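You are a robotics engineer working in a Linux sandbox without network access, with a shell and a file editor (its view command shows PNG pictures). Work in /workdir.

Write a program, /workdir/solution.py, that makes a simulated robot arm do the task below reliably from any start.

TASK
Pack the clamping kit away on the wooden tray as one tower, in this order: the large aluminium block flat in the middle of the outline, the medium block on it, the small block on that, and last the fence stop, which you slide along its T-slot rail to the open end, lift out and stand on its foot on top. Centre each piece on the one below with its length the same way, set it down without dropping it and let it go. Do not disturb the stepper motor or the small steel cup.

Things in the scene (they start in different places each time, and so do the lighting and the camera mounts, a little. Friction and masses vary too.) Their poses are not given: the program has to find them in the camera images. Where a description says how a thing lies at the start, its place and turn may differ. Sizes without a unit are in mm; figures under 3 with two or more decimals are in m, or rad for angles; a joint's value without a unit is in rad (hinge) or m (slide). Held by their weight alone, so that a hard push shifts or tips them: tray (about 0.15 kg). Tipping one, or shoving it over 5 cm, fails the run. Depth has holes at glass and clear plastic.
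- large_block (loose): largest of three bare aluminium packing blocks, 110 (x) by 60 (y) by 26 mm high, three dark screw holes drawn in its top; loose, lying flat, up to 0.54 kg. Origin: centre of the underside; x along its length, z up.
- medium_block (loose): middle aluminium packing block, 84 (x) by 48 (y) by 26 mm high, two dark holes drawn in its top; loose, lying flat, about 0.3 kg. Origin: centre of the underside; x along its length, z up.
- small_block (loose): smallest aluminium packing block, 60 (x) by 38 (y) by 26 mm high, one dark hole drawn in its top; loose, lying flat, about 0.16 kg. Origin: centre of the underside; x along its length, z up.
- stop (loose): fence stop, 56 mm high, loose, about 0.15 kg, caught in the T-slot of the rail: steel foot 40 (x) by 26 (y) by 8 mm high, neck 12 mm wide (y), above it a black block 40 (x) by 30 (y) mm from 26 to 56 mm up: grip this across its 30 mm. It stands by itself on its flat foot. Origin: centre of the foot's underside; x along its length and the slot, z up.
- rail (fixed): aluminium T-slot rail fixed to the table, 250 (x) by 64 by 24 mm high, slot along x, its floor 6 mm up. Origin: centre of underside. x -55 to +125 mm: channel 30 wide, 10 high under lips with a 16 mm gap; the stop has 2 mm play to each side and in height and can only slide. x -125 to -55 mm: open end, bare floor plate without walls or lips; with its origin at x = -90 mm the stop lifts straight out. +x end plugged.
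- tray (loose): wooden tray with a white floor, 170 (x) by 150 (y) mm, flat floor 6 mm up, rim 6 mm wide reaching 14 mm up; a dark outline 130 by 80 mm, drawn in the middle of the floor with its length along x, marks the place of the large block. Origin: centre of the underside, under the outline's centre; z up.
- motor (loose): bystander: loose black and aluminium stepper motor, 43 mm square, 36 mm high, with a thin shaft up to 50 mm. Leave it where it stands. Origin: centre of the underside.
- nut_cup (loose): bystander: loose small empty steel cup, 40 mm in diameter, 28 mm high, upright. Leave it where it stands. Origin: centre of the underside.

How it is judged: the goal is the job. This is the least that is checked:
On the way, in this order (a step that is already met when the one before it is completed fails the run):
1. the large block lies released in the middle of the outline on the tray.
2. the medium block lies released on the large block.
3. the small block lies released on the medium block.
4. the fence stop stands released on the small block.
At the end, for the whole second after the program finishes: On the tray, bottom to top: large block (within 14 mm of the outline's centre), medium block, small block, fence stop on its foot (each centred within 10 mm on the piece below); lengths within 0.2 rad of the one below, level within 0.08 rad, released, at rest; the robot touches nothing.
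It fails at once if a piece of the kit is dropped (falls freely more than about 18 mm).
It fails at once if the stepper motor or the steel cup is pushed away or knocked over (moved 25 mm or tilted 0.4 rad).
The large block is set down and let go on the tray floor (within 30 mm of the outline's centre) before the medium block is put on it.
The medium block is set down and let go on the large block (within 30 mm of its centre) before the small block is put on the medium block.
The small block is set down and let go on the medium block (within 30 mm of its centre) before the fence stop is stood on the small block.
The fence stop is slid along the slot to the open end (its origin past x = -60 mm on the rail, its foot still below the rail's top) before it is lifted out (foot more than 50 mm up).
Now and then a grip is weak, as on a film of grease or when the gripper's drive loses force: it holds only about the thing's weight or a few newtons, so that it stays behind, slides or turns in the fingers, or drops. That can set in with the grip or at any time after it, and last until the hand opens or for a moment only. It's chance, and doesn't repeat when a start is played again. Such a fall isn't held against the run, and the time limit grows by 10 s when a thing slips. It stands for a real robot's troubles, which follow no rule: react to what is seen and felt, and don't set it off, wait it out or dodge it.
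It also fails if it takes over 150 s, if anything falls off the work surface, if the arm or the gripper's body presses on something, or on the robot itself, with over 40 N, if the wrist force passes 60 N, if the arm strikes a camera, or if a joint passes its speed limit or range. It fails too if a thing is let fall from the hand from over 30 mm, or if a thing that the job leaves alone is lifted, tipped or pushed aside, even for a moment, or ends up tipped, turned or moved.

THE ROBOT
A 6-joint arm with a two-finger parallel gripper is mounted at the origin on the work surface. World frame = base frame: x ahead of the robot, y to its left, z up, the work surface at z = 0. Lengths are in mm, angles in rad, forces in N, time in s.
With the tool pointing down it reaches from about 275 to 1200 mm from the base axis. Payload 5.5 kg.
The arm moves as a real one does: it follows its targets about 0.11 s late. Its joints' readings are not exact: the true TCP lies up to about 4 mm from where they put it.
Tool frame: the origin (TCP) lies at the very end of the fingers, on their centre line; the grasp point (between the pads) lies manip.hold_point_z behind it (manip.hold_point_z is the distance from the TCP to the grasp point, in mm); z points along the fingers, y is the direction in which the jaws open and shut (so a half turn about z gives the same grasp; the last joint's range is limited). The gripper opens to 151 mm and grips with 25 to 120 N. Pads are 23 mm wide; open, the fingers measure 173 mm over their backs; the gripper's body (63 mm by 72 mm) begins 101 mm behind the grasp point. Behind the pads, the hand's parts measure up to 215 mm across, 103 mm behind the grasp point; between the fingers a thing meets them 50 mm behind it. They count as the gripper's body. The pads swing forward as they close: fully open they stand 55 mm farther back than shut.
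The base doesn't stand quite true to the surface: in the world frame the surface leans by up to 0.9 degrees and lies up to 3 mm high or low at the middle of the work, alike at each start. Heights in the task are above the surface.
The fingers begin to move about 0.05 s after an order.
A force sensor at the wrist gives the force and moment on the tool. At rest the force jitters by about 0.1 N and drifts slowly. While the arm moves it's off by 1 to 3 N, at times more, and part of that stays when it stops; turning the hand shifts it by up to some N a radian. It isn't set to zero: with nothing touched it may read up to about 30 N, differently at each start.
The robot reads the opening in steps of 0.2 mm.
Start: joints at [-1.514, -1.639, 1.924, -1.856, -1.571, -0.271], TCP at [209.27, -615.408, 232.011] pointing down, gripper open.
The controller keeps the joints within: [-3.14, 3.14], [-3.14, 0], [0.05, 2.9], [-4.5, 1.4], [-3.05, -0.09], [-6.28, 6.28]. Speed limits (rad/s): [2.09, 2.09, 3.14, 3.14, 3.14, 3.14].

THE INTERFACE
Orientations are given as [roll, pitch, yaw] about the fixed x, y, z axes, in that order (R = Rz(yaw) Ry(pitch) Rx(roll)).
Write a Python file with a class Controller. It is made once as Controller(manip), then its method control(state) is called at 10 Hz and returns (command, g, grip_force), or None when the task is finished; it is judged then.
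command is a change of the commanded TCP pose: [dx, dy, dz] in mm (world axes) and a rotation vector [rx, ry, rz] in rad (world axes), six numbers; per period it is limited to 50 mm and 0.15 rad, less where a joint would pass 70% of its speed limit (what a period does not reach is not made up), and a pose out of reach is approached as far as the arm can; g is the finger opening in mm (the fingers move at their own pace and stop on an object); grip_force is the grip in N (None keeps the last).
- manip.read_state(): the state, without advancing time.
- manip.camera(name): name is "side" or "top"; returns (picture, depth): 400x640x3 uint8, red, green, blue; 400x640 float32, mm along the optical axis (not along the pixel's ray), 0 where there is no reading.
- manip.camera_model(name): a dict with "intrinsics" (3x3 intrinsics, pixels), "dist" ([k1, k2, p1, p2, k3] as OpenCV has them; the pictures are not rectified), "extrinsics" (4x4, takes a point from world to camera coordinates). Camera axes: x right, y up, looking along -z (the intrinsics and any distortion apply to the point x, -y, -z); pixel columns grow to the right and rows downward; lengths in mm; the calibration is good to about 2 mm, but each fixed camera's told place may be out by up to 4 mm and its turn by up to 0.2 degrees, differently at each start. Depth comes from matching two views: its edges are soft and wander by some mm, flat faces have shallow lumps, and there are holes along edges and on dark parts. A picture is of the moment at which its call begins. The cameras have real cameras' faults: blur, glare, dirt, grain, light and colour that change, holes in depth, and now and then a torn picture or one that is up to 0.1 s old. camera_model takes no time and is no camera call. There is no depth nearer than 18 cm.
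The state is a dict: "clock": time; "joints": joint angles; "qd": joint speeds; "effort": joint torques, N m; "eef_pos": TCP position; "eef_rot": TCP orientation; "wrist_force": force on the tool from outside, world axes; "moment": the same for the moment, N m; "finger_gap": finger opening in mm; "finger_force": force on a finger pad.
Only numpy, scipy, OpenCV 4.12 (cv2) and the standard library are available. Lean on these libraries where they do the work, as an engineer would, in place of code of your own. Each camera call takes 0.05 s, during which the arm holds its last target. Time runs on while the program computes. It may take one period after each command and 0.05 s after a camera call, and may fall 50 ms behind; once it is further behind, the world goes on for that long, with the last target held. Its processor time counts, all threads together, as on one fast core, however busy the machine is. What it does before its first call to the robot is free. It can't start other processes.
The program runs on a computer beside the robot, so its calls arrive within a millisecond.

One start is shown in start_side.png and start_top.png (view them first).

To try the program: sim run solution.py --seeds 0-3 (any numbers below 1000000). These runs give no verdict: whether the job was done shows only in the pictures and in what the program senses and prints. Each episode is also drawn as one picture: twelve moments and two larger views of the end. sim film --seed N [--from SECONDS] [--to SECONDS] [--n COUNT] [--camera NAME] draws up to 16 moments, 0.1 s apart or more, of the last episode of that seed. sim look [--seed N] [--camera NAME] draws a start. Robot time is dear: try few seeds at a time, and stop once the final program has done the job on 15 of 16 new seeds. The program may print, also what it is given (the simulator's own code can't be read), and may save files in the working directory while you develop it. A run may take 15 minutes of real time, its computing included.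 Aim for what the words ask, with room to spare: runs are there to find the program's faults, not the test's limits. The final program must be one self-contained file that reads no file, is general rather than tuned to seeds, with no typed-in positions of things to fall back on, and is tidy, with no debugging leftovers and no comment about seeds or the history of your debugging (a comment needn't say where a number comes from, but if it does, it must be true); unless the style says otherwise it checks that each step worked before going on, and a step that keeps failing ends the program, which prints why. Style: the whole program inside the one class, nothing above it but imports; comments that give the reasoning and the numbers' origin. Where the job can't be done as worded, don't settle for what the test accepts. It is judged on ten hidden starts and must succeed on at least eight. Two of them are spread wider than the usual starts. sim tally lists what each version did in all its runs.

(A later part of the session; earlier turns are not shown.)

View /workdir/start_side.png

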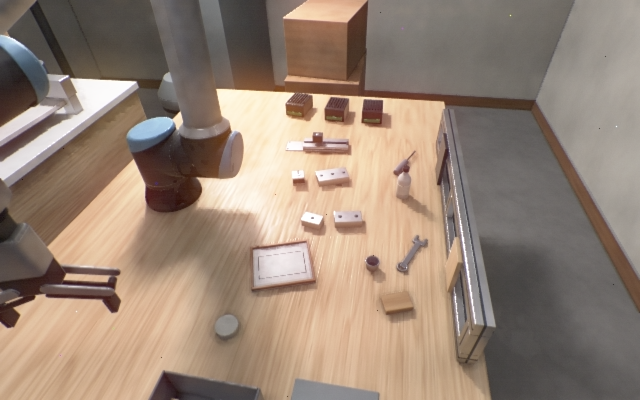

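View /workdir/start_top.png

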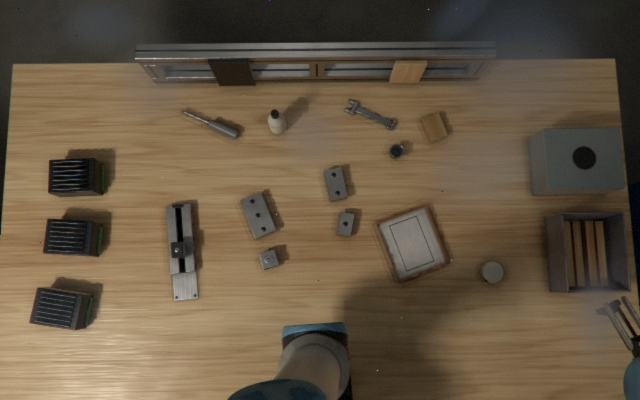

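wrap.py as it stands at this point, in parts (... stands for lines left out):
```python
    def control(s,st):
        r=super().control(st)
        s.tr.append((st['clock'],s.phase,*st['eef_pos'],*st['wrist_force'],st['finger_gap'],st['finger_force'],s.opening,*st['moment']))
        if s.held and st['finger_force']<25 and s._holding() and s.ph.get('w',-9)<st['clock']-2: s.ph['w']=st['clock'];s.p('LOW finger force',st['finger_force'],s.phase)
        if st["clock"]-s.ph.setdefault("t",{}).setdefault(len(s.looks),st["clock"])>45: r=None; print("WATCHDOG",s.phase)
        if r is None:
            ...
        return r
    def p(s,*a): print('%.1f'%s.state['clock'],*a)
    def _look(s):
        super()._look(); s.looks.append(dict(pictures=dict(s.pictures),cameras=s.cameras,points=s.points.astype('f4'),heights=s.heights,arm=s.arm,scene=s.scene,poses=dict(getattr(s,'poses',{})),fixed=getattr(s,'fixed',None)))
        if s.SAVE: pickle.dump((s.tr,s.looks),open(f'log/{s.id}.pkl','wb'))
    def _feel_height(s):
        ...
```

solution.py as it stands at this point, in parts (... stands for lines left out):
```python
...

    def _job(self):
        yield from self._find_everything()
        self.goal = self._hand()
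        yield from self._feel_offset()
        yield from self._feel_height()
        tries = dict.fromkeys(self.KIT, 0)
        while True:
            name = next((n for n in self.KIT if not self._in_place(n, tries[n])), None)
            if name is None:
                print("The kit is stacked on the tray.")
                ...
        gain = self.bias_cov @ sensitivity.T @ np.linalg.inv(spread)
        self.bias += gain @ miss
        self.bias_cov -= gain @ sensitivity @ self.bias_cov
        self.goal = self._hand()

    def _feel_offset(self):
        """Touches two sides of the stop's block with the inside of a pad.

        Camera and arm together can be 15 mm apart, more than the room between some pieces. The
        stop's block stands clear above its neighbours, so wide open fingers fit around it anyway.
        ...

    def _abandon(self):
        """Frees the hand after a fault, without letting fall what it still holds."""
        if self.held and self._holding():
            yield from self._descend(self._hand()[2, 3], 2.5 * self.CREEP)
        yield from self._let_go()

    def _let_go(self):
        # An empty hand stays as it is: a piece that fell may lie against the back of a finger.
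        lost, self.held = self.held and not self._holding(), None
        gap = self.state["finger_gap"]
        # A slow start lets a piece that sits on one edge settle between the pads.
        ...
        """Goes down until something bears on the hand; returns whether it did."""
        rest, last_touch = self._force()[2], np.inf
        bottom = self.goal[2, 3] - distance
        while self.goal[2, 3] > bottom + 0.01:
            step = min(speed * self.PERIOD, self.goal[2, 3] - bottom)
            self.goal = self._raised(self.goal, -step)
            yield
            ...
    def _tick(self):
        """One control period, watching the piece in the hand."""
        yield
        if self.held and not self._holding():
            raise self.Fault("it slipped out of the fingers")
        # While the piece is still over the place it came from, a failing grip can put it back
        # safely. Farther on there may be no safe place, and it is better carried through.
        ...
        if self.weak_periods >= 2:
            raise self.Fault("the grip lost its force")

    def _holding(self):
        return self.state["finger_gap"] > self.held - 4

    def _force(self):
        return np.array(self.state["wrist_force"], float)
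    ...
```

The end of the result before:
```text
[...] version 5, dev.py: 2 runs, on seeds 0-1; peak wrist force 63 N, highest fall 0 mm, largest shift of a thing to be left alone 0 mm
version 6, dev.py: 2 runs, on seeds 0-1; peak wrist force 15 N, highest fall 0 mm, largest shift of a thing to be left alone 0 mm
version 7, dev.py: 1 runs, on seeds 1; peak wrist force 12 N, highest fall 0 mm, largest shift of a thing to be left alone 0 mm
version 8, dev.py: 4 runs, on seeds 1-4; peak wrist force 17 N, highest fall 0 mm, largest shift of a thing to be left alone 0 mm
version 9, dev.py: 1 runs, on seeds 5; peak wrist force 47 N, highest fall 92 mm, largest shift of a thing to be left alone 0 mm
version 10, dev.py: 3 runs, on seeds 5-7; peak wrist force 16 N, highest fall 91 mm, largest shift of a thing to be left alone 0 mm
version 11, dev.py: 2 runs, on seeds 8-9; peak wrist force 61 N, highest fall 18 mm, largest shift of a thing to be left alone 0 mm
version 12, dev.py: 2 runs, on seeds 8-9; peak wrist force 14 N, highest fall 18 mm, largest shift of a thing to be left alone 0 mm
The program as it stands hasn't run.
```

```bash
cd /workdir; python3 - <<'E'
s=open('solution.py').read()
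def rep(a,b,n=1):
    global s
    assert s.count(a)>=1,a
    s=s.replace(a,b)
rep('''        if self.held and self._holding():
            yield from self._descend(self._hand()[2, 3], 2.5 * self.CREEP)
''','''        self.goal = self._hand()
        if self.held and self._holding():
            yield  # the force is to be read at rest
            yield
            yield from self._descend(self._hand()[2, 3], 3 * self.CREEP)
''')
rep("        while self.goal[2, 3] > bottom + 0.01:\n","        while self.goal[2, 3] > bottom + 0.01 and not self._lost():\n")
rep("        if self.held and not self._holding():\n","        if self._lost():\n")
rep("lost, self.held = self.held and not self._holding(), None","lost, self.held = self._lost(), None")
rep("if self.held and self._holding():","if self.held and not self._lost():")
rep('''    def _holding(self):
        return self.state["finger_gap"] > self.held - 4
''','''    def _lost(self):
        """Whether the fingers have closed past the piece; the pads alone give by up to 2.5 mm."""
        return self.held is not None and self.state["finger_gap"] < self.held - 4
''')
open('solution.py','w').write(s)
w=open('wrap.py').read()
w=w.replace("s._holding()","not s._lost()").replace("super()._look(); s.looks.append","super()._look(); s.looks=[None]*max(len(s.looks)-2,0)+s.looks[-2:]; s.looks.append")
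open('wrap.py','w').write(w)
E
rm log/17* log/183* log/196*; cat solution.py | head -c 29000
```

```bash
cd /workdir; cat solution.py | tail -c +29001; awk 'length>100{print FILENAME": "FNR}' solution.py
```

```text
import cv2
import numpy as np
from scipy import fft
from scipy.spatial import cKDTree
from scipy.spatial.transform import Rotation


class Controller:
    """Stacks the clamping kit on the tray: look, move one piece, look again.

    Every decision is taken from the latest look, so a piece that stayed behind, slid or fell is
    simply the next piece that is not yet in its place. Depth finds things, the colour picture
    fixes their pose, and the wrist force ends every move that meets something.

    Poses are 4x4 matrices in the scene frame: the base frame laid onto the work surface as the top
    camera sees it. Units are mm, rad, N and s. The motion routines are generators that yield once
    per control period.
    """

    class Fault(Exception):
        """A step did not work."""

    # Sizes are from the task; the stop's box is that of its black block, down to the foot.
    KIT = ("large block", "medium block", "small block", "fence stop")
    STOP = KIT[3]
    SIZE = dict(zip(KIT, np.array([[110., 60, 26], [84, 48, 26], [60, 38, 26], [40, 30, 56]])))
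    HOLES = dict(zip(KIT, ((-40, 0, 40), (-25, 25), (0,))))  # along x, measured in the pictures
    FLOOR = 6.0       # height of the tray's floor and of the slot's floor
    RAIL_EXIT = -92.0  # the 40 mm foot is clear of the lips (-55) and still on the plate (-125)

    PERIOD = 0.1
    LINK = 80.0       # finger link: fits the fingertip heights felt at six openings to 0.5 mm
    GRIP = 40.0       # ample for 0.54 kg
    CREEP = 5.0       # mm/s; contact measured about 50 N/mm, and it takes a period to react
    GOOD = 5.0        # a piece farther off centre is set down again (the task allows 10 mm)
    FAIR = 7.0        # accepted when time or tries run short
    CLEAR_MARK = 0.12  # holes measured 0.4 to 0.9 in log contrast, 0.14 under dirt on the lens
    TRIES = 5         # per piece
    TIME_LIMIT = 150.0

    def __init__(self, manip):
        self.manip = manip
        self.state = None
        self.job = self._job()
        self.opening = 151.0
        self.scene = None  # scene frame -> base frame
        self.goal = None   # TCP target in the scene frame
        self.sent = None   # TCP target as last sent, in the base frame
        # Where the arm must go, less where the camera sees a thing. In x and y it is an affine
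        # function of the place. The spreads follow from the stated errors: camera 4 mm and 0.2
        # degrees over 1.4 m, arm 4 mm.
        self.bias = np.zeros(6)
        self.bias_cov = np.diag([6, 0.004, 0.004] * 2) ** 2
        self.height_bias = 0.0
        self.poses = {}
        self.held = None   # width of the piece in the hand
        self.lifting = False
        self.weak_periods = 0

        self.cameras = {name: manip.camera_model(name) for name in ("top", "side")}
        self.pictures = {}
        K = self.cameras["top"]["intrinsics"]
        u, v = np.meshgrid(np.arange(640.), np.arange(400.))
        self.rays = np.dstack([(u - K[0, 2]) / K[0, 0], (K[1, 2] - v) / K[1, 1], -np.ones_like(u)])
        self.marks = {name: self._marks(name) for name in self.KIT + ("tray", "rail")}

    def control(self, state):
        self.state = state
        if self.sent is None:
            self.sent = self._measured()
        try:
            next(self.job)
        except StopIteration:
            return None
        except self.Fault as fault:
            print(f"Giving up at {state['clock']:.0f} s: {fault}")
            return None
        target = self.sent if self.goal is None else self.scene @ self._offset(self.goal) @ self.goal
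        shift = target[:3, 3] - self.sent[:3, 3]
        turn = Rotation.from_matrix(target[:3, :3] @ self.sent[:3, :3].T).as_rotvec()
        self.sent = target
        return [*shift, *turn], self.opening, self.GRIP

    # ------------------------------------------------------------------ the job

    def _job(self):
        yield from self._find_everything()
        self.goal = self._hand()
        yield from self._feel_offset()
        yield from self._feel_height()
        tries = dict.fromkeys(self.KIT, 0)
        while True:
            name = next((n for n in self.KIT if not self._in_place(n, tries[n])), None)
            if name is None:
                print("The kit is stacked on the tray.")
                return
            if tries[name] == self.TRIES:
                raise self.Fault(f"the {name} is not in its place after {self.TRIES} tries")
            tries[name] += 1
            yield from self._attempt(*self._next_move(name))

    def _next_move(self, name):
        """The move that brings a piece nearer to its place: which piece, its grasp, where to."""
        level = self.KIT.index(name)
        blocker = self._lying_on(name) or (level and self._lying_on(self.KIT[level - 1]))
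        if blocker and blocker != name:
            return blocker, self._plan_grasp(blocker, False), self._free_spot(blocker)
        grasp = self._plan_grasp(name, self._toppled(name))
        if self._toppled(name):
            if grasp["room"] < 6 or self._wrist_radius(self.poses[name] @ grasp["hand"]) < 350:
                return name, self._plan_grasp(name, False), self._free_spot(name)

        # Every piece looks the same after a half turn: take the end that suits the wrist.
        def ease(target):
            place, pick = target @ grasp["hand"], self.poses[name] @ grasp["hand"]
            return place[:3, 1] @ pick[:3, 1] + min(self._wrist_radius(place) - 400, 0) / 10
        target = self._target(name)
        return name, grasp, max((target, target @ self._pose(yaw=np.pi)), key=ease)

    def _attempt(self, name, grasp, target):
        """Moves a piece, then looks at what came of it."""
        start = self.poses[name]
        try:
            yield from self._transfer(name, grasp, target)
        except self.Fault as fault:
            print(f"{name}: {fault}; looking again")
            yield from self._abandon()
        arrived = self.poses[name] is target
        yield from self._park()
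        yield from self._survey(name)
        if arrived and start[2, 2] > 0.999:
            # Across the jaws the grip centres the piece, so only the error at the target counts;
            # along the pads the piece also keeps the offset with which it was picked up.
            pick, place = start @ grasp["hand"], target @ grasp["hand"]
            carried = np.outer(place[:2, 0], pick[:2, 0]) @ self._basis(pick)
            self._learn_bias(self._basis(place) - carried, (target - self.poses[name])[:2, 3])

    def _target(self, name):
        """Where a piece belongs: on the one below as it was last seen."""
        level = self.KIT.index(name)
        if level == 0:
            return self.poses["tray"] @ self._pose(z=self.FLOOR)
        below = self.KIT[level - 1]
        return self.poses[below] @ self._pose(z=self.SIZE[below][2])

    def _in_place(self, name, tries):
        error = np.linalg.inv(self._target(name)) @ self.poses[name]
        # A second go takes some 15 s, and so does each piece still to come (the stop nearer 25 s).
        to_come = 3 - self.KIT.index(name)
        hurried = self.state["clock"] > self.TIME_LIMIT - 30 - 20 * to_come
        lenient = hurried or tries > 2 or self._lying_on(name)
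        return (np.hypot(*error[:2, 3]) < (self.FAIR if lenient else self.GOOD)
                and abs(error[1, 0]) < (0.15 if lenient else 0.1)
                and abs(error[2, 3]) < 3 and error[2, 2] > 0.999)

    # ------------------------------------------------------------------ calibration

    def _basis(self, pose):
        """The matrix that turns the six bias terms into the x and y offset at a place."""
        return np.kron(np.eye(2), [1, pose[0, 3] - 550, pose[1, 3]])  # about the middle of the work

    def _offset(self, pose):
        return self._pose(*self._basis(pose) @ self.bias, self.height_bias)

    def _learn_bias(self, sensitivity, miss):
        """Kalman update of the bias from how far off something was felt or landed."""
        # 1.2 mm covers the picture fit and what is not affine in the offset.
        spread = sensitivity @ self.bias_cov @ sensitivity.T + np.eye(len(miss)) * 1.2 ** 2
        if miss @ np.linalg.solve(spread, miss) > 14:
            return  # too large for a calibration error: the piece slid
        gain = self.bias_cov @ sensitivity.T @ np.linalg.inv(spread)
        self.bias += gain @ miss
        self.bias_cov -= gain @ sensitivity @ self.bias_cov
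        self.goal = self._hand()

    def _feel_offset(self):
        """Touches two sides of the stop's block with the inside of a pad.

        Camera and arm together can be 15 mm apart, more than the room between some pieces. The
        stop's block stands clear above its neighbours, so wide open fingers fit around it anyway.
        """
        stop, margin = self.poses[self.STOP], 21
        for axis in (0, 1):
            self.opening = self.SIZE[self.STOP][axis] + 2 * margin
            around = stop @ self._pose(z=42 - self._swing(self.opening), yaw=(1 - axis) * np.pi / 2)
            around = self._nearest_half_turn(around @ self._down(), self.goal)
            yield from self._travel(self._raised(around, 28))
            yield from self._settle()
            yield from self._move(around, 80, guard=8)
            yield from self._settle()
            direction, rest = -stop[:3, axis], np.array(self.state["moment"])
            for _ in range(30):
                self.goal = self._pose(*1.5 * direction) @ self.goal
                yield
                # Pushing the stop takes under 1 N, which the force hides but the moment, over the
                # 0.3 m of the hand, shows; so does the pad, which reads zero while it is free.
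                moment = (self.state["moment"] - rest) @ around[:3, 0]
                if self.state["finger_force"] > 0.05 or abs(moment) > 0.3:
                    break
            else:
                raise self.Fault("the fence stop is not felt where the camera sees it")
            # On average the touch came half a step ago.
            miss = (self._hand() - around)[:3, 3] @ direction - 0.75 - margin
            self._learn_bias(direction[None, :2] @ self._basis(stop), np.array([miss]))
            yield from self._move(self._pose(*-8 * direction) @ self._hand(), 100)
            yield from self._move(self._raised(self.goal, 28), 150)

    def _feel_height(self):
        """The camera's heights can be 5 mm and more off the arm's: touch the large block's top."""
        top = self.poses[self.KIT[0]] @ self._pose(z=self.SIZE[self.KIT[0]][2]) @ self._down()
        top = self._nearest_half_turn(top, self._hand())
        self.opening = 0.0
        yield from self._travel(self._raised(top, 13))
        yield from self._settle()
        if not (yield from self._descend(26, self.CREEP)):
            raise self.Fault("the large block is not at the height where the camera sees it")
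        self.height_bias = self._hand()[2, 3] - top[2, 3]
        self.goal = self._hand()
        yield from self._move(self._raised(top, 15), 100, guard=None)

    # ------------------------------------------------------------------ handling

    def _transfer(self, name, grasp, target):
        start, place = self.poses[name], target @ grasp["hand"]
        yield from self._grip(name, grasp)
        self.held, self.lifting = grasp["width"], True
        if name == self.STOP and self._on_rail(start):
            yield from self._slide_out(start)
        via, height = self._plan_carry(name, self.goal @ np.linalg.inv(grasp["hand"]), target)
        over = self._raised(place, height)
        yield from self._move(self._raised(self.goal, max(over[2, 3] - self.goal[2, 3], 12)), 150)
        self.lifting = False
        yield from self._cross(over, 280, via)
        # A piece that lay askew may hang askew: feel for its landing from the carrying height.
        yield from self._set_down(place, self._droop(name) if start[2, 2] > 0.999 else height)
        self.poses[name] = target
        yield from self._let_go()

    def _grip(self, name, grasp):
        pick, width = self.poses[name] @ grasp["hand"], grasp["width"]
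        self.opening = width + 2 * grasp["margin"]
        # 40 mm back along the fingers, their tips are still above the piece.
        yield from self._travel(pick @ self._pose(z=-40), 250 if grasp["room"] > 3 else 40)
        yield from self._settle()
        yield from self._move(pick, 60 if grasp["room"] > 8 else 20, guard=8)
        yield from self._settle()
        if name == self.STOP and self._on_rail(self.poses[name]):
            yield from self._close_yielding(width)
        self.opening = width - 12
        for _ in range(15):
            gap = self.state["finger_gap"]
            yield
            if gap < width + 8 and abs(gap - self.state["finger_gap"]) < 0.3:
                break
        yield
        if abs(self.state["finger_gap"] - width) > 3:
            raise self.Fault(f"the fingers closed to {self.state['finger_gap']:.0f} mm, "
                             f"not {width:.0f} mm")

    def _close_yielding(self, width):
        """The rail lets the stop give way by only 2 mm, so the hand gives way as it closes."""
        rest = self._force()
        for _ in range(60):
            hand = self.goal
            push = (self._force() - rest) @ hand[:3, 1]
            if abs(push) > 3:
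                self.goal = hand @ self._pose(y=0.6 * np.sign(push))
            elif self.opening > width:
                self.opening -= 1.5
            else:
                return
            yield

    def _slide_out(self, stop):
        """Slides the held stop to the open end, yielding to the slot, and starts to lift it."""
        rail = self.poses["rail"]
        distance = max((np.linalg.inv(rail) @ stop)[0, 3] - self.RAIL_EXIT, 0)
        yield from self._move(self._raised(self.goal, 1), 10)  # half the play in height
        yield from self._settle()
        rest, speed = self._force(), 0.0
        for _ in range(150):
            push = rail[:3, :3].T @ (self._force() - rest)
            if np.linalg.norm(push) > 30 or distance < 0.1:
                break
            # Up to 3 N is the sensor's error in motion. 0.01 mm/N undoes half of a 50 N/mm contact
            # per period, which is about the most that stays calm with the arm's lag.
            give = 0.01 * (push - np.clip(push, -3, 3))
            speed = min(speed + 15, 50 if np.linalg.norm(push) < 10 else 10)
            give[0] = -min(speed * self.PERIOD, distance)
            distance += give[0]
            self.goal = self._pose(*(rail[:3, :3] @ give)) @ self.goal
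            yield from self._tick()
        if distance >= 0.1:
            raise self.Fault("it jammed in the slot")
        yield from self._settle()
        # Had the stop slid in the fingers, it would meet the lips within these first millimetres.
        yield from self._move(self._raised(self.goal, 4), 8, guard=6)
        yield from self._move(self._raised(self.goal, 24), 60, guard=10)

    def _set_down(self, place, droop):
        yield from self._move(self._raised(place, droop), 100)
        yield from self._settle()
        # A piece that slid down in the fingers lands early, so the force is watched all the way.
        if not (yield from self._descend(droop - 4, 3 * self.CREEP)):
            # Ends 7 mm below the aim: a weak grip gives way without a clear rise in force.
            yield from self._descend(11, self.CREEP)

    def _droop(self, name):
        """How far a piece can slide down and still be held: the pads' overlap with it."""
        return 27 if name == self.STOP else 18

    def _abandon(self):
        """Frees the hand after a fault, without letting fall what it still holds."""
        self.goal = self._hand()
        if self.held and not self._lost():
            yield  # the force is to be read at rest
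            yield
            yield from self._descend(self._hand()[2, 3], 3 * self.CREEP)
        yield from self._let_go()

    def _let_go(self):
        # An empty hand stays as it is: a piece that fell may lie against the back of a finger.
        lost, self.held = self._lost(), None
        gap = self.state["finger_gap"]
        # A slow start lets a piece that sits on one edge settle between the pads.
        for extra in () if lost else (2, 4, 9, 16, 16):
            self.opening = min(gap + extra, 151)
            yield
        yield from self._move(self.goal @ self._pose(z=-45), 150, guard=None)

    def _park(self):
        """Beside the base, on the nearer side, the arm hides nothing from the top camera."""
        hand = self.goal
        side = 1 if hand[1, 3] > 0 else -1
        yaw = np.arctan2(hand[1, 0], hand[0, 0])
        yield from self._travel(self._pose(110, 440 * side, 200, yaw) @ self._down())
        yield from self._settle()

    # ------------------------------------------------------------------ planning

    def _plan_grasp(self, name, leaning):
        """The grasp with most room: the hand in the piece's frame, width, margin per side, room."""
        pose, size = self.poses[name], self.SIZE[name]
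        obstacles = self._obstacles(name)
        obstacles = obstacles[np.linalg.norm(obstacles[:, :2] - pose[:2, 3], axis=1) < 400]
        axes, up = np.eye(3), np.argmax(abs(pose[2, :3]))
        skyward, is_stop = axes[up] * np.sign(pose[2, up]), name == self.STOP
        if up == 2:
            # Fingertips 8 mm above a block's underside, or near the lower edge of the stop's block.
            tip, approach = np.array([0, 0, 29 if is_stop else 8]), -skyward
            options = [(1, 0)] if is_stop else [(j, s) for j in (1, 0) for s in (0, -8, 8)]
        else:
            # To stand up a piece that is on its side, the hand leans 45 degrees one way to pick it
            # up and the other way to set it down. At 13 mm a leaning pad's corner is 5 mm clear.
            tip = skyward * max(13 - size[up] / 2, -8) + [0, 0, 37 if is_stop else 13]
            approach = -(skyward + axes[2]) / np.sqrt(2) if leaning else -skyward
            options = [(1 - up, 0)]
            obstacles = np.vstack([obstacles * [1, 1, share] for share in (1, 0.75, 0.5)])

        plans = []
        for jaw, shift in options:
            width = size[jaw]
            hand = np.eye(4)
            hand[:3, :3] = np.column_stack([np.cross(axes[jaw], approach), axes[jaw], approach])
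            hand[:3, 3] = tip + shift * hand[:3, 0] + self._swing(width) * approach
            hand = self._nearest_half_turn(pose @ hand, self.goal)
            points = self._apply(np.linalg.inv(hand), obstacles)
            for margin in (13, 11, 9, 7):
                # Depth's soft edges make the neighbours look at least 2 mm nearer than they are.
                room = min(margin, self._finger_room(points, width, margin) + 2)
                # Across the width and in the middle is the steadiest hold; leave it only for room.
                plans.append((min(room, 9) + 0.01 * margin - 2 * (jaw == 0) - abs(shift) / 5,
                              dict(hand=np.linalg.inv(pose) @ hand, width=width, margin=margin,
                                   room=room)))
        return max(plans, key=lambda plan: plan[0])[1]

    def _finger_room(self, points, width, margin):
        """Sideways distance from the hand to those points (tool frame) that it comes down past."""
        half, room = width / 2 + margin, 50.0
        # Distance behind the fingertips, half width and half span of the pads, links and body,
        # and a generous guess at the arm's wrist.
        for back, x, y in ((-2, 11.5, half + 11), (30, 20, half + 25), (68, 36, 108), (250, 80, 120)):
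            near = abs(points[points[:, 2] < -self._swing(width) - back, :2]) - [x, y]
            if len(near):
                outside = np.linalg.norm(np.maximum(near, 0), axis=1)
                room = min(room, (outside + np.minimum(near.max(axis=1), 0)).min())
        return room

    def _plan_carry(self, name, start, target):
        """A way that passes over as little as it can, and how far above the target to carry."""
        a, b = start[:2, 3], target[:2, 3]
        origin, rest = (self._corners(name, pose)[:, 2].min() for pose in (start, target))
        if np.linalg.norm(b - a) < 25 and not self._toppled(name):
            return None, max(origin - rest, 0) + self._droop(name)
        obstacles = self._obstacles(name)
        # A fall onto the rail or another piece can be made good; one onto a bystander cannot.
        harmless = np.linalg.norm(obstacles[:, :2] - b, axis=1) < 125  # the tray it is bound for
        for other in self.KIT + ("rail",):
            half = (125, 32) if other == "rail" else self.SIZE[other][:2] / 2
            local = self._apply(np.linalg.inv(self.poses[other]), obstacles)
            harmless |= (abs(local[:, :2]) < np.add(half, 12)).all(axis=1)
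        everything = cKDTree(obstacles[np.linalg.norm(obstacles[:, :2] - b, axis=1) > 125, :2])
        bystanders = cKDTree(obstacles[~harmless, :2])
        reach = np.hypot(*self.SIZE[name][:2]) / 2 + 20
        across = np.array([a[1] - b[1], b[0] - a[0]]) / max(np.linalg.norm(b - a), 1)
        ways = []
        for along in (0.1, 0.5, 0.9):
            for aside in range(-400, 401, 50):
                via = a + along * (b - a) + aside * across
                path = self._curve(a, via, b, np.linspace(0, 1, 40)[:, None])
                if np.linalg.norm(path, axis=1).min() < min(340, np.linalg.norm(a) - 1):
                    continue  # too near the inner limit of the arm's reach
                overlap = sum(weight * np.maximum(reach - tree.query(path[1:])[0], 0)
                              for weight, tree in ((0.05, everything), (0.4, bystanders)))
                cost = np.linalg.norm(np.diff(path, axis=0), axis=1) @ (1 + overlap)
                ways.append((cost, via, path))
        _, via, path = min(ways, key=lambda way: way[0])
        under = cKDTree(path).query(obstacles[:, :2])[0] < reach + 15
        # Depth misses about 15 mm of the motor's shaft and the cup's wall; 15 mm more is clearance.
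        height = max(obstacles[under, 2].max(initial=0) + 30, origin + 12,
                     rest + self._droop(name) + 4)
        return via, height - rest + 25 * self._toppled(name)  # room to turn it upright

    def _free_spot(self, name):
        """A pose for a piece, lying as it does, with open surface on the side of its top."""
        pose = self.poses[name]
        tree = cKDTree(self._obstacles(name)[:, :2])
        spots = []
        for azimuth in np.arange(-0.9, 0.91, 0.1):
            for radius in range(400, 701, 50):
                for yaw in np.arange(8) * np.pi / 4:
                    spot = self._pose(yaw=yaw) @ pose
                    spot[:3, 3] = (radius * np.cos(azimuth), radius * np.sin(azimuth),
                                   pose[2, 3] - self._corners(name, pose)[:, 2].min())
                    # A hand that leans to stand the piece up reaches 300 mm out from its top.
                    lean = spot[:2, 3] + np.outer([0, 60, 120, 300], spot[:2, 2])
                    if np.linalg.norm(lean[-1]) > 400:
                        spots.append((min(tree.query(lean[:3])[0].min(), 110)
                                      - np.hypot(*(spot - pose)[:2, 3]) / 20
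                                      - 3 * abs(np.angle(np.exp(1j * yaw))), spot))
        return max(spots, key=lambda item: item[0])[1]

    def _wrist_radius(self, hand):
        """How far from the base axis the wrist is, taking it 420 mm behind the TCP."""
        return np.linalg.norm(hand[:2, 3] - 420 * hand[:2, 2])

    def _obstacles(self, name):
        """Points of everything that stands on the surface, other than the named piece."""
        # The surface's lumps in depth stay under 7 mm; edges smear over about 3 pixels.
        raised = (self.heights > 8) & ~self.arm & ~self._silhouette(name, self.poses[name], 3)
        # Depth all but misses the tray's thin rim.
        corners = np.array([[85, 75, 14], [-85, 75, 14], [-85, -75, 14], [85, -75, 14]], float)
        rim = np.linspace(corners, np.roll(corners, 1, axis=0), 40).reshape(-1, 3)
        return np.vstack([self.points[raised], self._apply(self.poses["tray"], rim)])

    def _on_rail(self, pose):
        x, y, z = (np.linalg.inv(self.poses["rail"]) @ pose)[:3, 3]
        return abs(x) < 115 and abs(y) < 10 and abs(z - self.FLOOR) < 8 and pose[2, 2] > 0.999

    def _toppled(self, name):
        return self.poses[name][2, 2] < 0.7

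    def _lying_on(self, name):
        """The highest piece that lies over this one, or None."""
        corners = self._corners(name, self.poses[name])
        outline = cv2.convexHull(corners[:, :2].astype(np.float32))
        highest, level = None, corners[:, 2].max() + 5
        for other in self.KIT:
            x, y, z = self._corners(other, self.poses[other]).mean(axis=0)
            if z > level and cv2.pointPolygonTest(outline, (x, y), True) > -12:
                highest, level = other, z
        return highest

    def _swing(self, opening):
        """How far the fingertips stand behind the TCP at an opening."""
        return self.LINK - np.sqrt(self.LINK ** 2 - (opening / 2) ** 2)

    # ------------------------------------------------------------------ motion

    def _travel(self, goal, final_speed=250):
        """Moves the empty hand over everything in its way, then down to the goal."""
        hand = self.goal
        a, b = hand[:2, 3], goal[:2, 3]
        if np.linalg.norm(b - a) < 20 and max(hand[2, 2], goal[2, 2]) < -0.99:
            yield from self._move(goal, final_speed)
            return
        # Bow outwards where the straight line would come near the inner limit of reach (275 mm).
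        middle = (a + b) / 2
        via = middle * (2 * max(400 / np.linalg.norm(middle), 1) - 1)
        path = self._curve(a, via, b, np.linspace(0, 1, 40)[:, None])
        tall = self.points[(self.heights > 60) & ~self.arm]
        under = cKDTree(path).query(tall[:, :2], distance_upper_bound=90)[0] < 90
        tops = [self._corners(name, self.poses[name])[:, 2].max() for name in self.KIT]
        height = max(100, max(tops) + 35, tall[under, 2].max(initial=0) + 35)
        if hand[2, 3] < height:
            yield from self._move(self._raised(hand, height - hand[2, 3]), 300)
        yield from self._cross(self._raised(goal, max(height - goal[2, 3], 0)), 480, via)
        if goal[2, 3] < height:
            yield from self._move(goal, final_speed)

    def _cross(self, goal, speed, via):
        """Crosses the surface with the hand upright; a leaning one could fold the wrist inwards."""
        def upright(pose):
            level = pose.copy()
            tilt = Rotation.align_vectors([0, 0, -1], pose[:3, 2])[0].as_matrix()
            level[:3, :3] = tilt @ pose[:3, :3]
            return level if pose[2, 2] > -0.9 else pose

        if upright(self.goal) is not self.goal:
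            yield from self._move(upright(self.goal), speed)
        yield from self._move(upright(goal), speed, via)
        if upright(goal) is not goal:
            yield from self._move(goal, speed)

    def _move(self, goal, speed, via=None, guard=22):
        """An eased move of the given peak speed, broken off if the force changes by `guard`."""
        start, rest = self.goal, self._force()
        a, b = start[:3, 3], goal[:3, 3]
        via = (a + b) / 2 if via is None else np.append(via, (a[2] + b[2]) / 2)
        turn = Rotation.from_matrix(goal[:3, :3] @ start[:3, :3].T).as_rotvec()
        path = self._curve(a, via, b, np.linspace(0, 1, 30)[:, None])
        run = np.append(0, np.cumsum(np.linalg.norm(np.diff(path, axis=0), axis=1) + 1e-9))
        # The easing peaks at 1.5 times its mean speed and at 6 d/T^2 of acceleration; turning is
        # kept to 1.2 rad/s and acceleration to 2 m/s^2.
        duration = max(1.5 * run[-1] / speed, 1.5 * np.linalg.norm(turn) / 1.2,
                       np.sqrt(6 * run[-1] / 2000))
        for t in np.linspace(0, 1, int(duration / self.PERIOD) + 2)[1:]:
            share = t * t * (3 - 2 * t)
            pose = np.eye(4)
            pose[:3, :3] = Rotation.from_rotvec(turn * share).as_matrix() @ start[:3, :3]
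            pose[:3, 3] = [np.interp(share * run[-1], run, column) for column in path.T]
            self.goal = pose
            yield from self._tick()
            if guard and np.linalg.norm(self._force() - rest) > guard:
                self.goal = self._hand()
                yield
                raise self.Fault("the hand met something on its way")

    def _descend(self, distance, speed):
        """Goes down until something bears on the hand; returns whether it did."""
        rest, last_touch = self._force()[2], np.inf
        bottom = self.goal[2, 3] - distance
        while self.goal[2, 3] > bottom + 0.01 and not self._lost():
            step = min(speed * self.PER
```

```text
IOD, self.goal[2, 3] - bottom)
            self.goal = self._raised(self.goal, -step)
            yield
            if self._force()[2] - rest > 2.5:
                # Take back the lag but for 0.1 mm. The sensor errs in motion, so it is a contact
                # only if the force stays, or comes again at the same height.
                touch = self._hand()[2, 3]
                self.goal = self._raised(self.goal, touch - 0.1 - self.goal[2, 3])
                yield
                yield
                if self._force()[2] - rest > 1.5 or last_touch - touch < 0.5:
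                    return True
                speed, last_touch = self.CREEP, touch
        return False

    def _settle(self):
        """Waits for the arm to arrive, and makes up what the controller's limits cut from a move."""
        for _ in range(3):
            for _ in range(10):
                yield from self._tick()
                if abs(self.state["qd"]).max() < 0.012:
                    break
            goal, actual = self.goal, self._hand()
            if abs(actual - goal)[:3, 3].max() < 1.5 and abs(actual - goal)[:3, :3].max() < 0.01:
                return
            self.sent, self.goal = self._measured(), actual
            yield from self._move(goal, 100)
        raise self.Fault("the arm does not reach its target")

    def _tick(self):
        """One control period, watching the piece in the hand."""
        yield
        if self._lost():
            raise self.Fault("it slipped out of the fingers")
        # While the piece is still over the place it came from, a failing grip can put it back
        # safely. Farther on there may be no safe place, and it is better carried through.
        weak = self.held and self.lifting and self.state["finger_force"] < self.GRIP / 2
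        self.weak_periods = self.weak_periods + 1 if weak else 0
        if self.weak_periods >= 2:
            raise self.Fault("the grip lost its force")

    def _lost(self):
        """Whether the fingers have closed past the piece; the pads alone give by up to 2.5 mm."""
        return self.held is not None and self.state["finger_gap"] < self.held - 4

    def _force(self):
        return np.array(self.state["wrist_force"], float)

    def _measured(self):
        pose = self._pose(*self.state["eef_pos"])
        pose[:3, :3] = Rotation.from_euler("xyz", self.state["eef_rot"]).as_matrix()
        return pose

    def _hand(self):
        """The measured TCP in the scene frame."""
        pose = np.linalg.inv(self.scene) @ self._measured()
        # The offset is a function of the corrected place, hence twice.
        return np.linalg.inv(self._offset(np.linalg.inv(self._offset(pose)) @ pose)) @ pose

    def _nearest_half_turn(self, hand, reference):
        """Of a grasp's two equal forms the nearer one, unless the last joint is winding up."""
        def cost(option):
            relative = option[:3, :3] @ reference[:3, :3].T
            turn = np.arctan2(relative[1, 0] - relative[0, 1], relative[0, 0] + relative[1, 1])
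            # The last joint turns against the hand's yaw.
            return abs(turn) + 3 * max(abs(self.state["joints"][5] - turn) - 2.2, 0)
        return min((hand, hand @ self._pose(yaw=np.pi)), key=cost)

    # ------------------------------------------------------------------ looking

    def _capture(self, camera):
        """Keeps the median of five pictures, free of grain and of a torn one; returns the depths."""
        pictures, depths = zip(*(self.manip.camera(camera) for _ in range(5)))
        picture = np.sort(pictures, axis=0)[2].astype(np.float32)
        # In logarithms a mark's contrast hardly depends on how brightly it is lit; the 12 keeps
        # the grain of black parts from counting.
        self.pictures[camera] = self._undistort(np.log(picture + 12), camera, cv2.INTER_LINEAR)
        return depths

    def _undistort(self, image, camera, interpolation):
        K, dist = self.cameras[camera]["intrinsics"], self.cameras[camera]["dist"]
        maps = cv2.initUndistortRectifyMap(K, dist, None, K, (640, 400), cv2.CV_32FC1)
        return cv2.remap(image, *maps, interpolation)

    def _look(self):
        depths = np.sort(self._capture("top"), axis=0)
        # The median of the readings that there are: holes are zero and sort first.
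        holes = (depths == 0).sum(axis=0)
        depth = np.take_along_axis(depths, np.minimum((holes + 5) // 2, 4)[None], axis=0)[0]
        valid = (depth > 0).astype(np.float32)
        # A narrow blur takes off the noise; a wide one counts only where it has a hole to fill.
        total, weight = (cv2.GaussianBlur(image, (0, 0), 0.8)
                         + 1e-3 * cv2.GaussianBlur(image, (0, 0), 3) for image in (depth, valid))
        depth = np.where(weight > 1e-6, total / np.maximum(weight, 1e-6), 3000).astype(np.float32)
        depth = self._undistort(depth, "top", cv2.INTER_NEAREST)
        points = self._apply(np.linalg.inv(self.cameras["top"]["extrinsics"]), self.rays * depth[..., None])
        if self.scene is None:
            self.scene = self._fit_surface(points)
        self.points = self._apply(np.linalg.inv(self.scene), points)
        self.heights = self.points[..., 2].astype(np.float32)
        # The arm is no obstacle to itself: leave out its links with their fringe (the clutter on the
        # bench is under 170 mm high), its shoulder and its hand.
        self.arm = cv2.dilate((self.heights > 220).astype(np.uint8), np.ones((11, 11), np.uint8)) > 0
        from_base, from_hand = (np.linalg.norm(self.points[..., :2] - centre, axis=2)
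                                for centre in (0, self.state["eef_pos"][:2]))
        self.arm |= (from_base < 280) | ((self.heights > 70) & ((from_base < 360) | (from_hand < 170)))

    def _fit_surface(self, points):
        points = points[::2, ::2].reshape(-1, 3)
        points = points[(abs(points - [550, 0, 0]) < [300, 550, 25]).all(axis=1)]
        if len(points) < 1000:
            raise self.Fault("the camera does not see the work surface")
        design = np.column_stack([points[:, :2], np.ones(len(points))])
        keep = np.ones(len(points), bool)
        for band in (10, 5, 3, 3, 3):
            plane = np.linalg.lstsq(design[keep], points[keep, 2], rcond=None)[0]
            keep = abs(points[:, 2] - design @ plane) < band
        scene = self._pose(z=plane[2])
        scene[:3, :3] = Rotation.from_rotvec([plane[1], -plane[0], 0]).as_matrix()
        return scene

    def _find_everything(self):
        for attempt in range(3):
            self._look()
            self.poses = {}
            try:
                for name in ("rail", "tray") + self.KIT[:3]:
                    self.poses[name] = self._find(name)
                self.poses[self.STOP] = self._find_stop_on_rail()
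                if self.poses[self.STOP] is None:
                    raise self.Fault("the fence stop is not to be seen on the rail")
                break
            except self.Fault:
                if attempt == 2:
                    raise
            yield
        # The scene without the kit, against which a piece that gets lost will stand out.
        self.fixed = self.heights.copy()
        for name in self.KIT:
            self.fixed[self._silhouette(name, self.poses[name], 4)] = 24 * (name == self.STOP)
        yield

    def _find(self, name):
        """Matches a thing's shape to the height map; its marks decide among the best matches."""
        cell = 5.0
        # In the soft depth the tray's rim spreads by 5 mm and blends with its floor.
        length, width, top = {"rail": (250, 64, 24), "tray": (180, 160, 8), **self.SIZE}[name]
        radius = int(np.hypot(length, width) / 2 / cell) + 3
        border = radius * cell
        x, y = np.meshgrid(np.arange(200 - border, 950 + border, cell),
                           np.arange(-650 - border, 650 + border, cell))
        grid = np.dstack([x, y, np.full_like(x, top)])
        heights = np.clip(self._sample(self.heights, grid), -5, top + 14).astype(np.float32)
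        grid = grid[radius:-radius, radius:-radius]
        x, y = grid[..., 0], grid[..., 1]
        u, v = np.meshgrid(*[np.arange(-radius, radius + 1) * cell] * 2)
        padded = [fft.next_fast_len(n, real=True) for n in heights.shape]
        spectra = fft.rfft2([heights ** 2, -2 * heights], padded)
        best, best_yaw = np.full(x.shape, np.inf), np.zeros(x.shape)
        for yaw in np.radians(np.arange(0, 360 if name == "rail" else 180, 7.5)):
            p, q = u * np.cos(yaw) + v * np.sin(yaw), v * np.cos(yaw) - u * np.sin(yaw)
            outside = np.maximum(abs(p) - length / 2, abs(q) - width / 2)
            shape = np.full(u.shape, float(top))
            if name == "rail":
                shape[abs(q) < 8] = 14  # as deep as the soft depth sees the slot
                shape[p < -55] = self.FLOOR
            shape *= np.clip(0.5 - outside / 10, 0, 1)
            # Mean squared difference over the shape and a 12 mm band around it, at every place.
            weight = (outside < 12) / (outside < 12).sum()
            kernels = fft.rfft2(np.float32([weight, weight * shape]), padded)
            error = fft.irfft2((spectra * kernels.conj()).sum(axis=0), padded)
            error = error[:x.shape[0], :x.shape[1]] + (weight * shape ** 2).sum()
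            best_yaw[error < best] = yaw
            best = np.minimum(best, error)
        for other, pose in self.poses.items():
            half = {"rail": (125, 32), "tray": (85, 75)}.get(other) or self.SIZE[other][:2] / 2
            best[(abs(self._apply(np.linalg.inv(pose), grid)[..., :2]) < half).all(axis=2)] = np.inf

        found = []
        for _ in range(4):
            i = np.unravel_index(np.argmin(best), best.shape)
            misfit = np.sqrt(max(best[i], 0)) / top
            if misfit > 0.55:
                break
            for turn in (0, np.pi / 2) if name == "tray" else (0,):  # the tray is nearly square
                guess = self._pose(x[i], y[i], 0, best_yaw[i] + turn)
                pose, score, _ = self._fit(name, guess, 12, 0.25 if name in self.KIT else 0.13)
                if score > 0.25:  # true fits measured 0.45 and more
                    found.append((score - 2 * misfit, pose))
            best[np.hypot(x - x[i], y - y[i]) < length / 2] = np.inf
        if not found:
            raise self.Fault(f"the {name} is not to be seen")
        return max(found, key=lambda item: item[0])[1]

    def _find_stop_on_rail(self):
        rail = self.poses["rail"]
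        options = [rail @ self._pose(x, 0, self.FLOOR) for x in range(-110, 110, 3)]
        pose = min(options, key=lambda option: abs(self._top_error(self.STOP, option)).mean())
        pose = self._fit(self.STOP, pose, 9, 0)[0]
        return pose if self._stands_there(self.STOP, pose) and self._on_rail(pose) else None

    def _survey(self, handled):
        """Brings the poses up to date, the piece just handled first."""
        for attempt in range(3):
            self._look()
            tray, _, mark = self._fit("tray", self.poses["tray"], 6)
            shift = tray @ np.linalg.inv(self.poses["tray"])
            if mark > 0.04 and np.linalg.norm((tray - self.poses["tray"])[:3, 3]) > 2.5:
                for name in self.KIT:
                    if name != handled and np.hypot(*(self.poses[name] - tray)[:2, 3]) < 60:
                        self.poses[name] = shift @ self.poses[name]
                self.poses["tray"] = tray
            try:
                self.poses[handled] = self._locate(handled)
                for name in reversed(self.KIT):
                    if name != handled and not self._lying_on(name):
                        self.poses[name] = self._locate(name)
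                break
            except self.Fault:
                if attempt == 2:
                    raise
            yield
        yield

    def _locate(self, name):
        guess = self.poses[name]
        if guess[2, 2] > 0.999 and not (name == self.STOP and self._on_rail(guess)):
            pose, _, mark = self._fit(name, guess, 12, 0.2)
            # Where glare or dirt hides the marks, the height alone must fit all the better.
            if (mark > self.CLEAR_MARK and self._stands_there(name, pose)
                    or abs(self._top_error(name, pose)).mean() < 5):
                # Grey on grey the picture's direction is off by up to 0.1 rad; within that, the
                # direction in which the jaws left the piece is the better figure.
                if abs(pose[:3, 0] @ guess[:3, 1]) < 0.11:
                    pose[:3, :3] = guess[:3, :3]
                return pose
        pose = self._find_stop_on_rail() if name == self.STOP else None
        return self._search(name) if pose is None else pose

    def _search(self, name):
        """Finds a piece that fell or was left behind, as what stands out from the known scene."""
        self._capture("side")
        support = self.fixed.copy()
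        for other in self.KIT:
            if other != name:
                mask = self._silhouette(other, self.poses[other], 2)
                support[mask] = np.maximum(support[mask], self._corners(other, self.poses[other])[:, 2].max())
        fresh = (self.heights - np.maximum(support, 0) > 12) & ~self.arm & (self.fixed > -10)
        fresh = cv2.morphologyEx(fresh.astype(np.uint8), cv2.MORPH_OPEN, np.ones((4, 4), np.uint8))
        count, labels = cv2.connectedComponents(fresh)
        found = []
        for label in range(1, count):
            if 60 < (labels == label).sum() < 2500:
                found += self._readings(name, labels == label, support)
        if not found:
            raise self.Fault(f"the {name} is nowhere to be seen")
        return min(found, key=lambda item: item[0])[1]

    def _readings(self, name, blob, support):
        """The ways in which a piece could lie to make this blob, each with its misfit in mm."""
        size, (x, y, z) = self.SIZE[name], np.eye(3)
        depth_in = cv2.distanceTransform(blob.astype(np.uint8), cv2.DIST_L2, 3)
        core = self.points[depth_in >= min(4, 0.7 * depth_in.max())]  # clear of the soft edges
        top, floor = core.mean(axis=0), max(np.median(support[blob]), 0)
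        slope = np.linalg.svd(core - top, full_matrices=False)[2][2]
        slope *= np.sign(slope[2])
        # Each case: the normal of the upper face, the piece's axis along it, and the axis along
        # a side of the blob. Depth tells a tilt only of a block's broad face, and only one of
        # more than 9 mm across its width; a slope above 0.65 rad is a narrow top's rounding.
        cases = [(z, up, along) for up, along in ((z, x), (z, y), (y, x), (y, z), (x, y), (x, z))]
        if name != self.STOP and 0.8 < slope[2] < np.cos(9 / size[1]):
            cases = [(slope, z, x), (slope, z, y)] + cases[2:]

        readings = []
        for normal, up, along in cases:
            tilt = Rotation.align_vectors(normal, z)[0].as_matrix()
            face = (self.points[blob] - top) @ tilt
            face = face[face[:, 2] > -max(0.4 * (top[2] - floor), 12), :2]
            middle, extent, angle = cv2.minAreaRect(face.astype(np.float32))
            frame = np.array([along, np.cross(up, along), up])
            length, width, thickness = abs(frame) @ size
            misfit = (abs(extent[0] - length) + abs(extent[1] - width)
                      + 0.7 * abs(top[2] - floor - thickness))
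            if misfit > 70:
                continue
            for half_turn in (0,) if up is z else (0, np.pi):
                pose = np.eye(4)
                pose[:3, :3] = tilt @ self._pose(yaw=np.radians(angle) + half_turn)[:3, :3] @ frame
                pose[:3, 3] = top + tilt @ [*middle, -thickness / 2] - pose[:3, 2] * size[2] / 2
                if up is z:
                    if name == self.STOP:
                        pose[2, 3] = floor
                    pose, _, mark = self._fit(name, self._seated(name, pose), 10, 0.3)
                    misfit += abs(self._top_error(name, pose)).mean()
                    readings.append((misfit + (-12 if mark > self.CLEAR_MARK else 2), pose))
                else:
                    # Depth rounds off narrow tops; the piece cannot be sunk into its support.
                    pose[2, 3] += max(floor + thickness - top[2], 0)
                    readings.append((misfit - self._top_end(name, pose, up), pose))
        return readings

    def _seated(self, name, pose):
        """A level piece near the height of its target or of the surface rests on that."""
        target = self._target(name)
        rest = target[2, 3] if np.hypot(*(pose - target)[:2, 3]) < 30 else 0
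        if pose[2, 2] > 0.999 and pose[2, 3] - rest < (5 if rest == 0 else 8) and pose[2, 3] > rest - 8:
            return self._raised(pose, rest - pose[2, 3])
        return pose

    def _top_end(self, name, pose, up):
        """Evidence, -1 to 1, that a piece on its side has its top where the pose says."""
        if name == self.STOP:
            # The black block is higher and darker than the neck and foot.
            ends = np.array([[0, 0, 42], [0, 0, 14]]) + up * self.SIZE[name] / 2
            patch = np.mgrid[-6:7:3, -6:7:3, -6:7:3].reshape(3, -1).T * (1 - up)
            points = self._apply(pose, ends[:, None] + patch)
            high, light = (self._sample(image, points).reshape(2, -1).mean(axis=1)
                           for image in (self.heights, self.pictures["top"]))
            return np.tanh((high[0] - high[1]) / 8 + (light[1] - light[0]) / 0.3)
        # A block's holes tell, if its top faces a camera by more than a grazing angle.
        evidence = 0.0
        for camera, model in self.cameras.items():
            seen = model["extrinsics"] @ self.scene @ pose
            facing = -seen[:3, 2] @ seen[:3, 3] / np.linalg.norm(seen[:3, 3])
            if facing > 0.2:
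                evidence += facing * np.tanh(10 * (self._fit(name, pose, 10, 0.15, camera)[2] - 0.08))
        return evidence

    def _top_error(self, name, pose):
        """Measured less expected height over a piece's top, away from its soft edges."""
        size = self.SIZE[name]
        x, y = np.meshgrid(*(np.linspace(-1, 1, 7) * (side / 2 - 9) for side in size[:2]))
        points = self._apply(pose, np.dstack([x, y, np.full_like(x, size[2])]))
        return self._sample(self.heights, points) - points[..., 2]

    def _stands_there(self, name, pose):
        # Depth has dents of up to 10 mm, and it rounds off a top as small as the stop's.
        error = np.percentile(abs(self._top_error(name, pose)), 70)
        return error < (20 if name == self.STOP else 13)

    def _marks(self, name):
        """What a thing shows from above, as groups of eight pairs of points in its own frame.

        Returns the points and, per group, a weight and whether it is a mark (first point darker
        than the second) or an edge (any difference in colour).
        """
        groups = []

        def line(a, b, z, weight, offsets=(-2.5, 2.5), mark=False):  # 2.5 mm is about one pixel
            along = np.linspace([*a, z], [*b, z], 17)[1::2]
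            normal = np.cross(along[1] - along[0], [0, 0, 1])
            normal /= np.linalg.norm(normal)
            groups.append(([along + offset * normal for offset in offsets], weight, mark))

        def rectangle(x, y, z, weight, *style):
            corners = [(x, y), (0, y), (-x, y), (-x, 0), (-x, -y), (0, -y), (x, -y), (x, 0)]
            for i in range(8):
                line(corners[i - 1], corners[i], z, weight, *style)

        def spot(x, y, z, weight, dark, light):
            angles = np.arange(8) * np.pi / 4
            ring = np.column_stack([np.cos(angles), np.sin(angles), np.zeros(8)])
            groups.append(([[x, y, z] + radius * ring for radius in (dark, light)], weight, True))

        if name == "tray":
            for side in (-4, 4):
                rectangle(65, 40, self.FLOOR, 1, (0, side), True)
            rectangle(79, 69, 14, 1.5, (2.5, -2.5))
        elif name == "rail":
            for side in (-1, 1):
                for x in range(-55, 120, 35):
                    line((x, 8 * side), (x + 35, 8 * side), 24, 1, (2.5 * side, -2.5 * side), True)
                    line((x, 32 * side), (x + 35, 32 * side), 24, 0.5)
                line((-125, 32 * side), (-60, 32 * side), self.FLOOR, 0.5)
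                line((-125, 0), (-125, 32 * side), self.FLOOR, 1)
                line((125, 12 * side), (125, 32 * side), 24, 1)
            line((-55, 8), (-55, -8), 24, 1)
        else:
            length, width, height = self.SIZE[name]
            rectangle(length / 2, width / 2, height, 1)
            if name == self.STOP:
                spot(0, 0, height, 8, 9, 3)  # the bright screw head in its top
            for x in self.HOLES.get(name, ()):
                spot(x, 0, height, 8 / len(self.HOLES[name]), 3.5, 9)
        points, weights, is_mark = map(np.array, zip(*groups))
        return points, weights / weights.sum(), is_mark

    def _fit(self, name, pose, reach, swing=0.15, camera="top"):
        """Shifts and turns a pose on the surface until the thing's marks lie on the picture's.

        Returns the pose, its score and the contrast of its marks.
        """
        points, weights, is_mark = self.marks[name]
        lever = np.linalg.norm(points[..., :2], axis=-1).max()
        for step in (2.0, 0.5):
            shifts = np.arange(-reach, reach + 0.01, step)
            turns = np.linspace(-swing, swing, 2 * int(np.ceil(swing * lever / step)) + 1)
            offsets = np.stack(np.meshgrid(shifts, shifts, [0]), axis=-1).reshape(-1, 1, 3)
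            # Over so small a patch a shift moves all points by the same pixels.
            centre = self._apply(pose, points[0, 0, 0] * [0, 0, 1])
            moved = self._project(centre + offsets, camera) - self._project(centre, camera)
            best = (-np.inf,)
            for turn in turns:
                turned = pose.copy()
                turned[:3, :3] = self._pose(yaw=turn)[:3, :3] @ pose[:3, :3]
                pixels = self._project(self._apply(turned, points), camera).reshape(-1, 2) + moved
                colours = cv2.remap(self.pictures[camera], pixels, None, cv2.INTER_LINEAR)
                colours = colours.reshape(len(offsets), -1, 2, 8, 3)
                pairs = colours[:, :, 1] - colours[:, :, 0]
                rise = np.einsum("ngpc->ngc", pairs) / 8
                # An edge also counts by its change of hue, which shadows hardly have.
                contrast = np.where(is_mark, rise.mean(axis=2),
                                    0.5 * abs(rise.mean(axis=2)) + 2 * rise.std(axis=2))
                # The root keeps one glint or deep shadow from outvoting the rest.
                scores = (np.sign(contrast) * np.sqrt(abs(contrast))) @ weights
                i = np.argmax(scores)
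                if scores[i] > best[0]:
                    best = scores[i], self._pose(*offsets[i, 0]) @ turned, pairs[i, is_mark]
            score, pose, pairs = best
            reach, swing = step, min(swing, step / lever)
        if name not in self.KIT:
            return pose, score, np.median(pairs.mean(axis=(1, 2)))
        # Real holes contrast all the way round, which the edge of a shadow does not.
        return pose, score, np.percentile(pairs.mean(axis=2), 15)

    def _project(self, points, camera="top"):
        K, extrinsics = self.cameras[camera]["intrinsics"], self.cameras[camera]["extrinsics"]
        seen = self._apply(extrinsics @ self.scene, points)
        pixels = seen[..., :2] / seen[..., 2:] * [-K[0, 0], K[1, 1]] + K[:2, 2]
        return pixels.astype(np.float32)

    def _sample(self, image, points):
        return cv2.remap(image, self._project(points), None, cv2.INTER_LINEAR,
                         borderMode=cv2.BORDER_REPLICATE)

    def _silhouette(self, name, pose, grow):
        hull = cv2.convexHull(np.round(self._project(self._corners(name, pose))).astype(np.int32))
        mask = cv2.fillConvexPoly(np.zeros(self.heights.shape, np.uint8), hull, 1)
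        return cv2.dilate(mask, cv2.getStructuringElement(cv2.MORPH_ELLIPSE, (2 * grow + 1,) * 2)) > 0

    # ------------------------------------------------------------------ geometry

    def _corners(self, name, pose):
        unit = np.array([[x, y, z] for x in (-0.5, 0.5) for y in (-0.5, 0.5) for z in (0, 1)])
        return self._apply(pose, unit * self.SIZE[name])

    def _raised(self, pose, height):
        return self._pose(z=height) @ pose

    @staticmethod
    def _pose(x=0.0, y=0.0, z=0.0, yaw=0.0):
        c, s = np.cos(yaw), np.sin(yaw)
        return np.array([[c, -s, 0, x], [s, c, 0, y], [0, 0, 1, z], [0, 0, 0, 1]], float)

    @staticmethod
    def _down():
        return np.diag([1.0, -1, -1, 1])

    @staticmethod
    def _apply(pose, points):
        return points @ pose[:3, :3].T + pose[:3, 3]

    @staticmethod
    def _curve(a, via, b, t):
        """A quadratic Bezier curve from a to b, drawn towards via."""
        return (1 - t) ** 2 * a + 2 * t * (1 - t) * via + t ** 2 * b
solution.py: 78
solution.py: 382
solution.py: 560
solution.py: 615
solution.py: 639
solution.py: 644
solution.py: 646
solution.py: 649
solution.py: 790
solution.py: 849
solution.py: 869
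solution.py: 982
```

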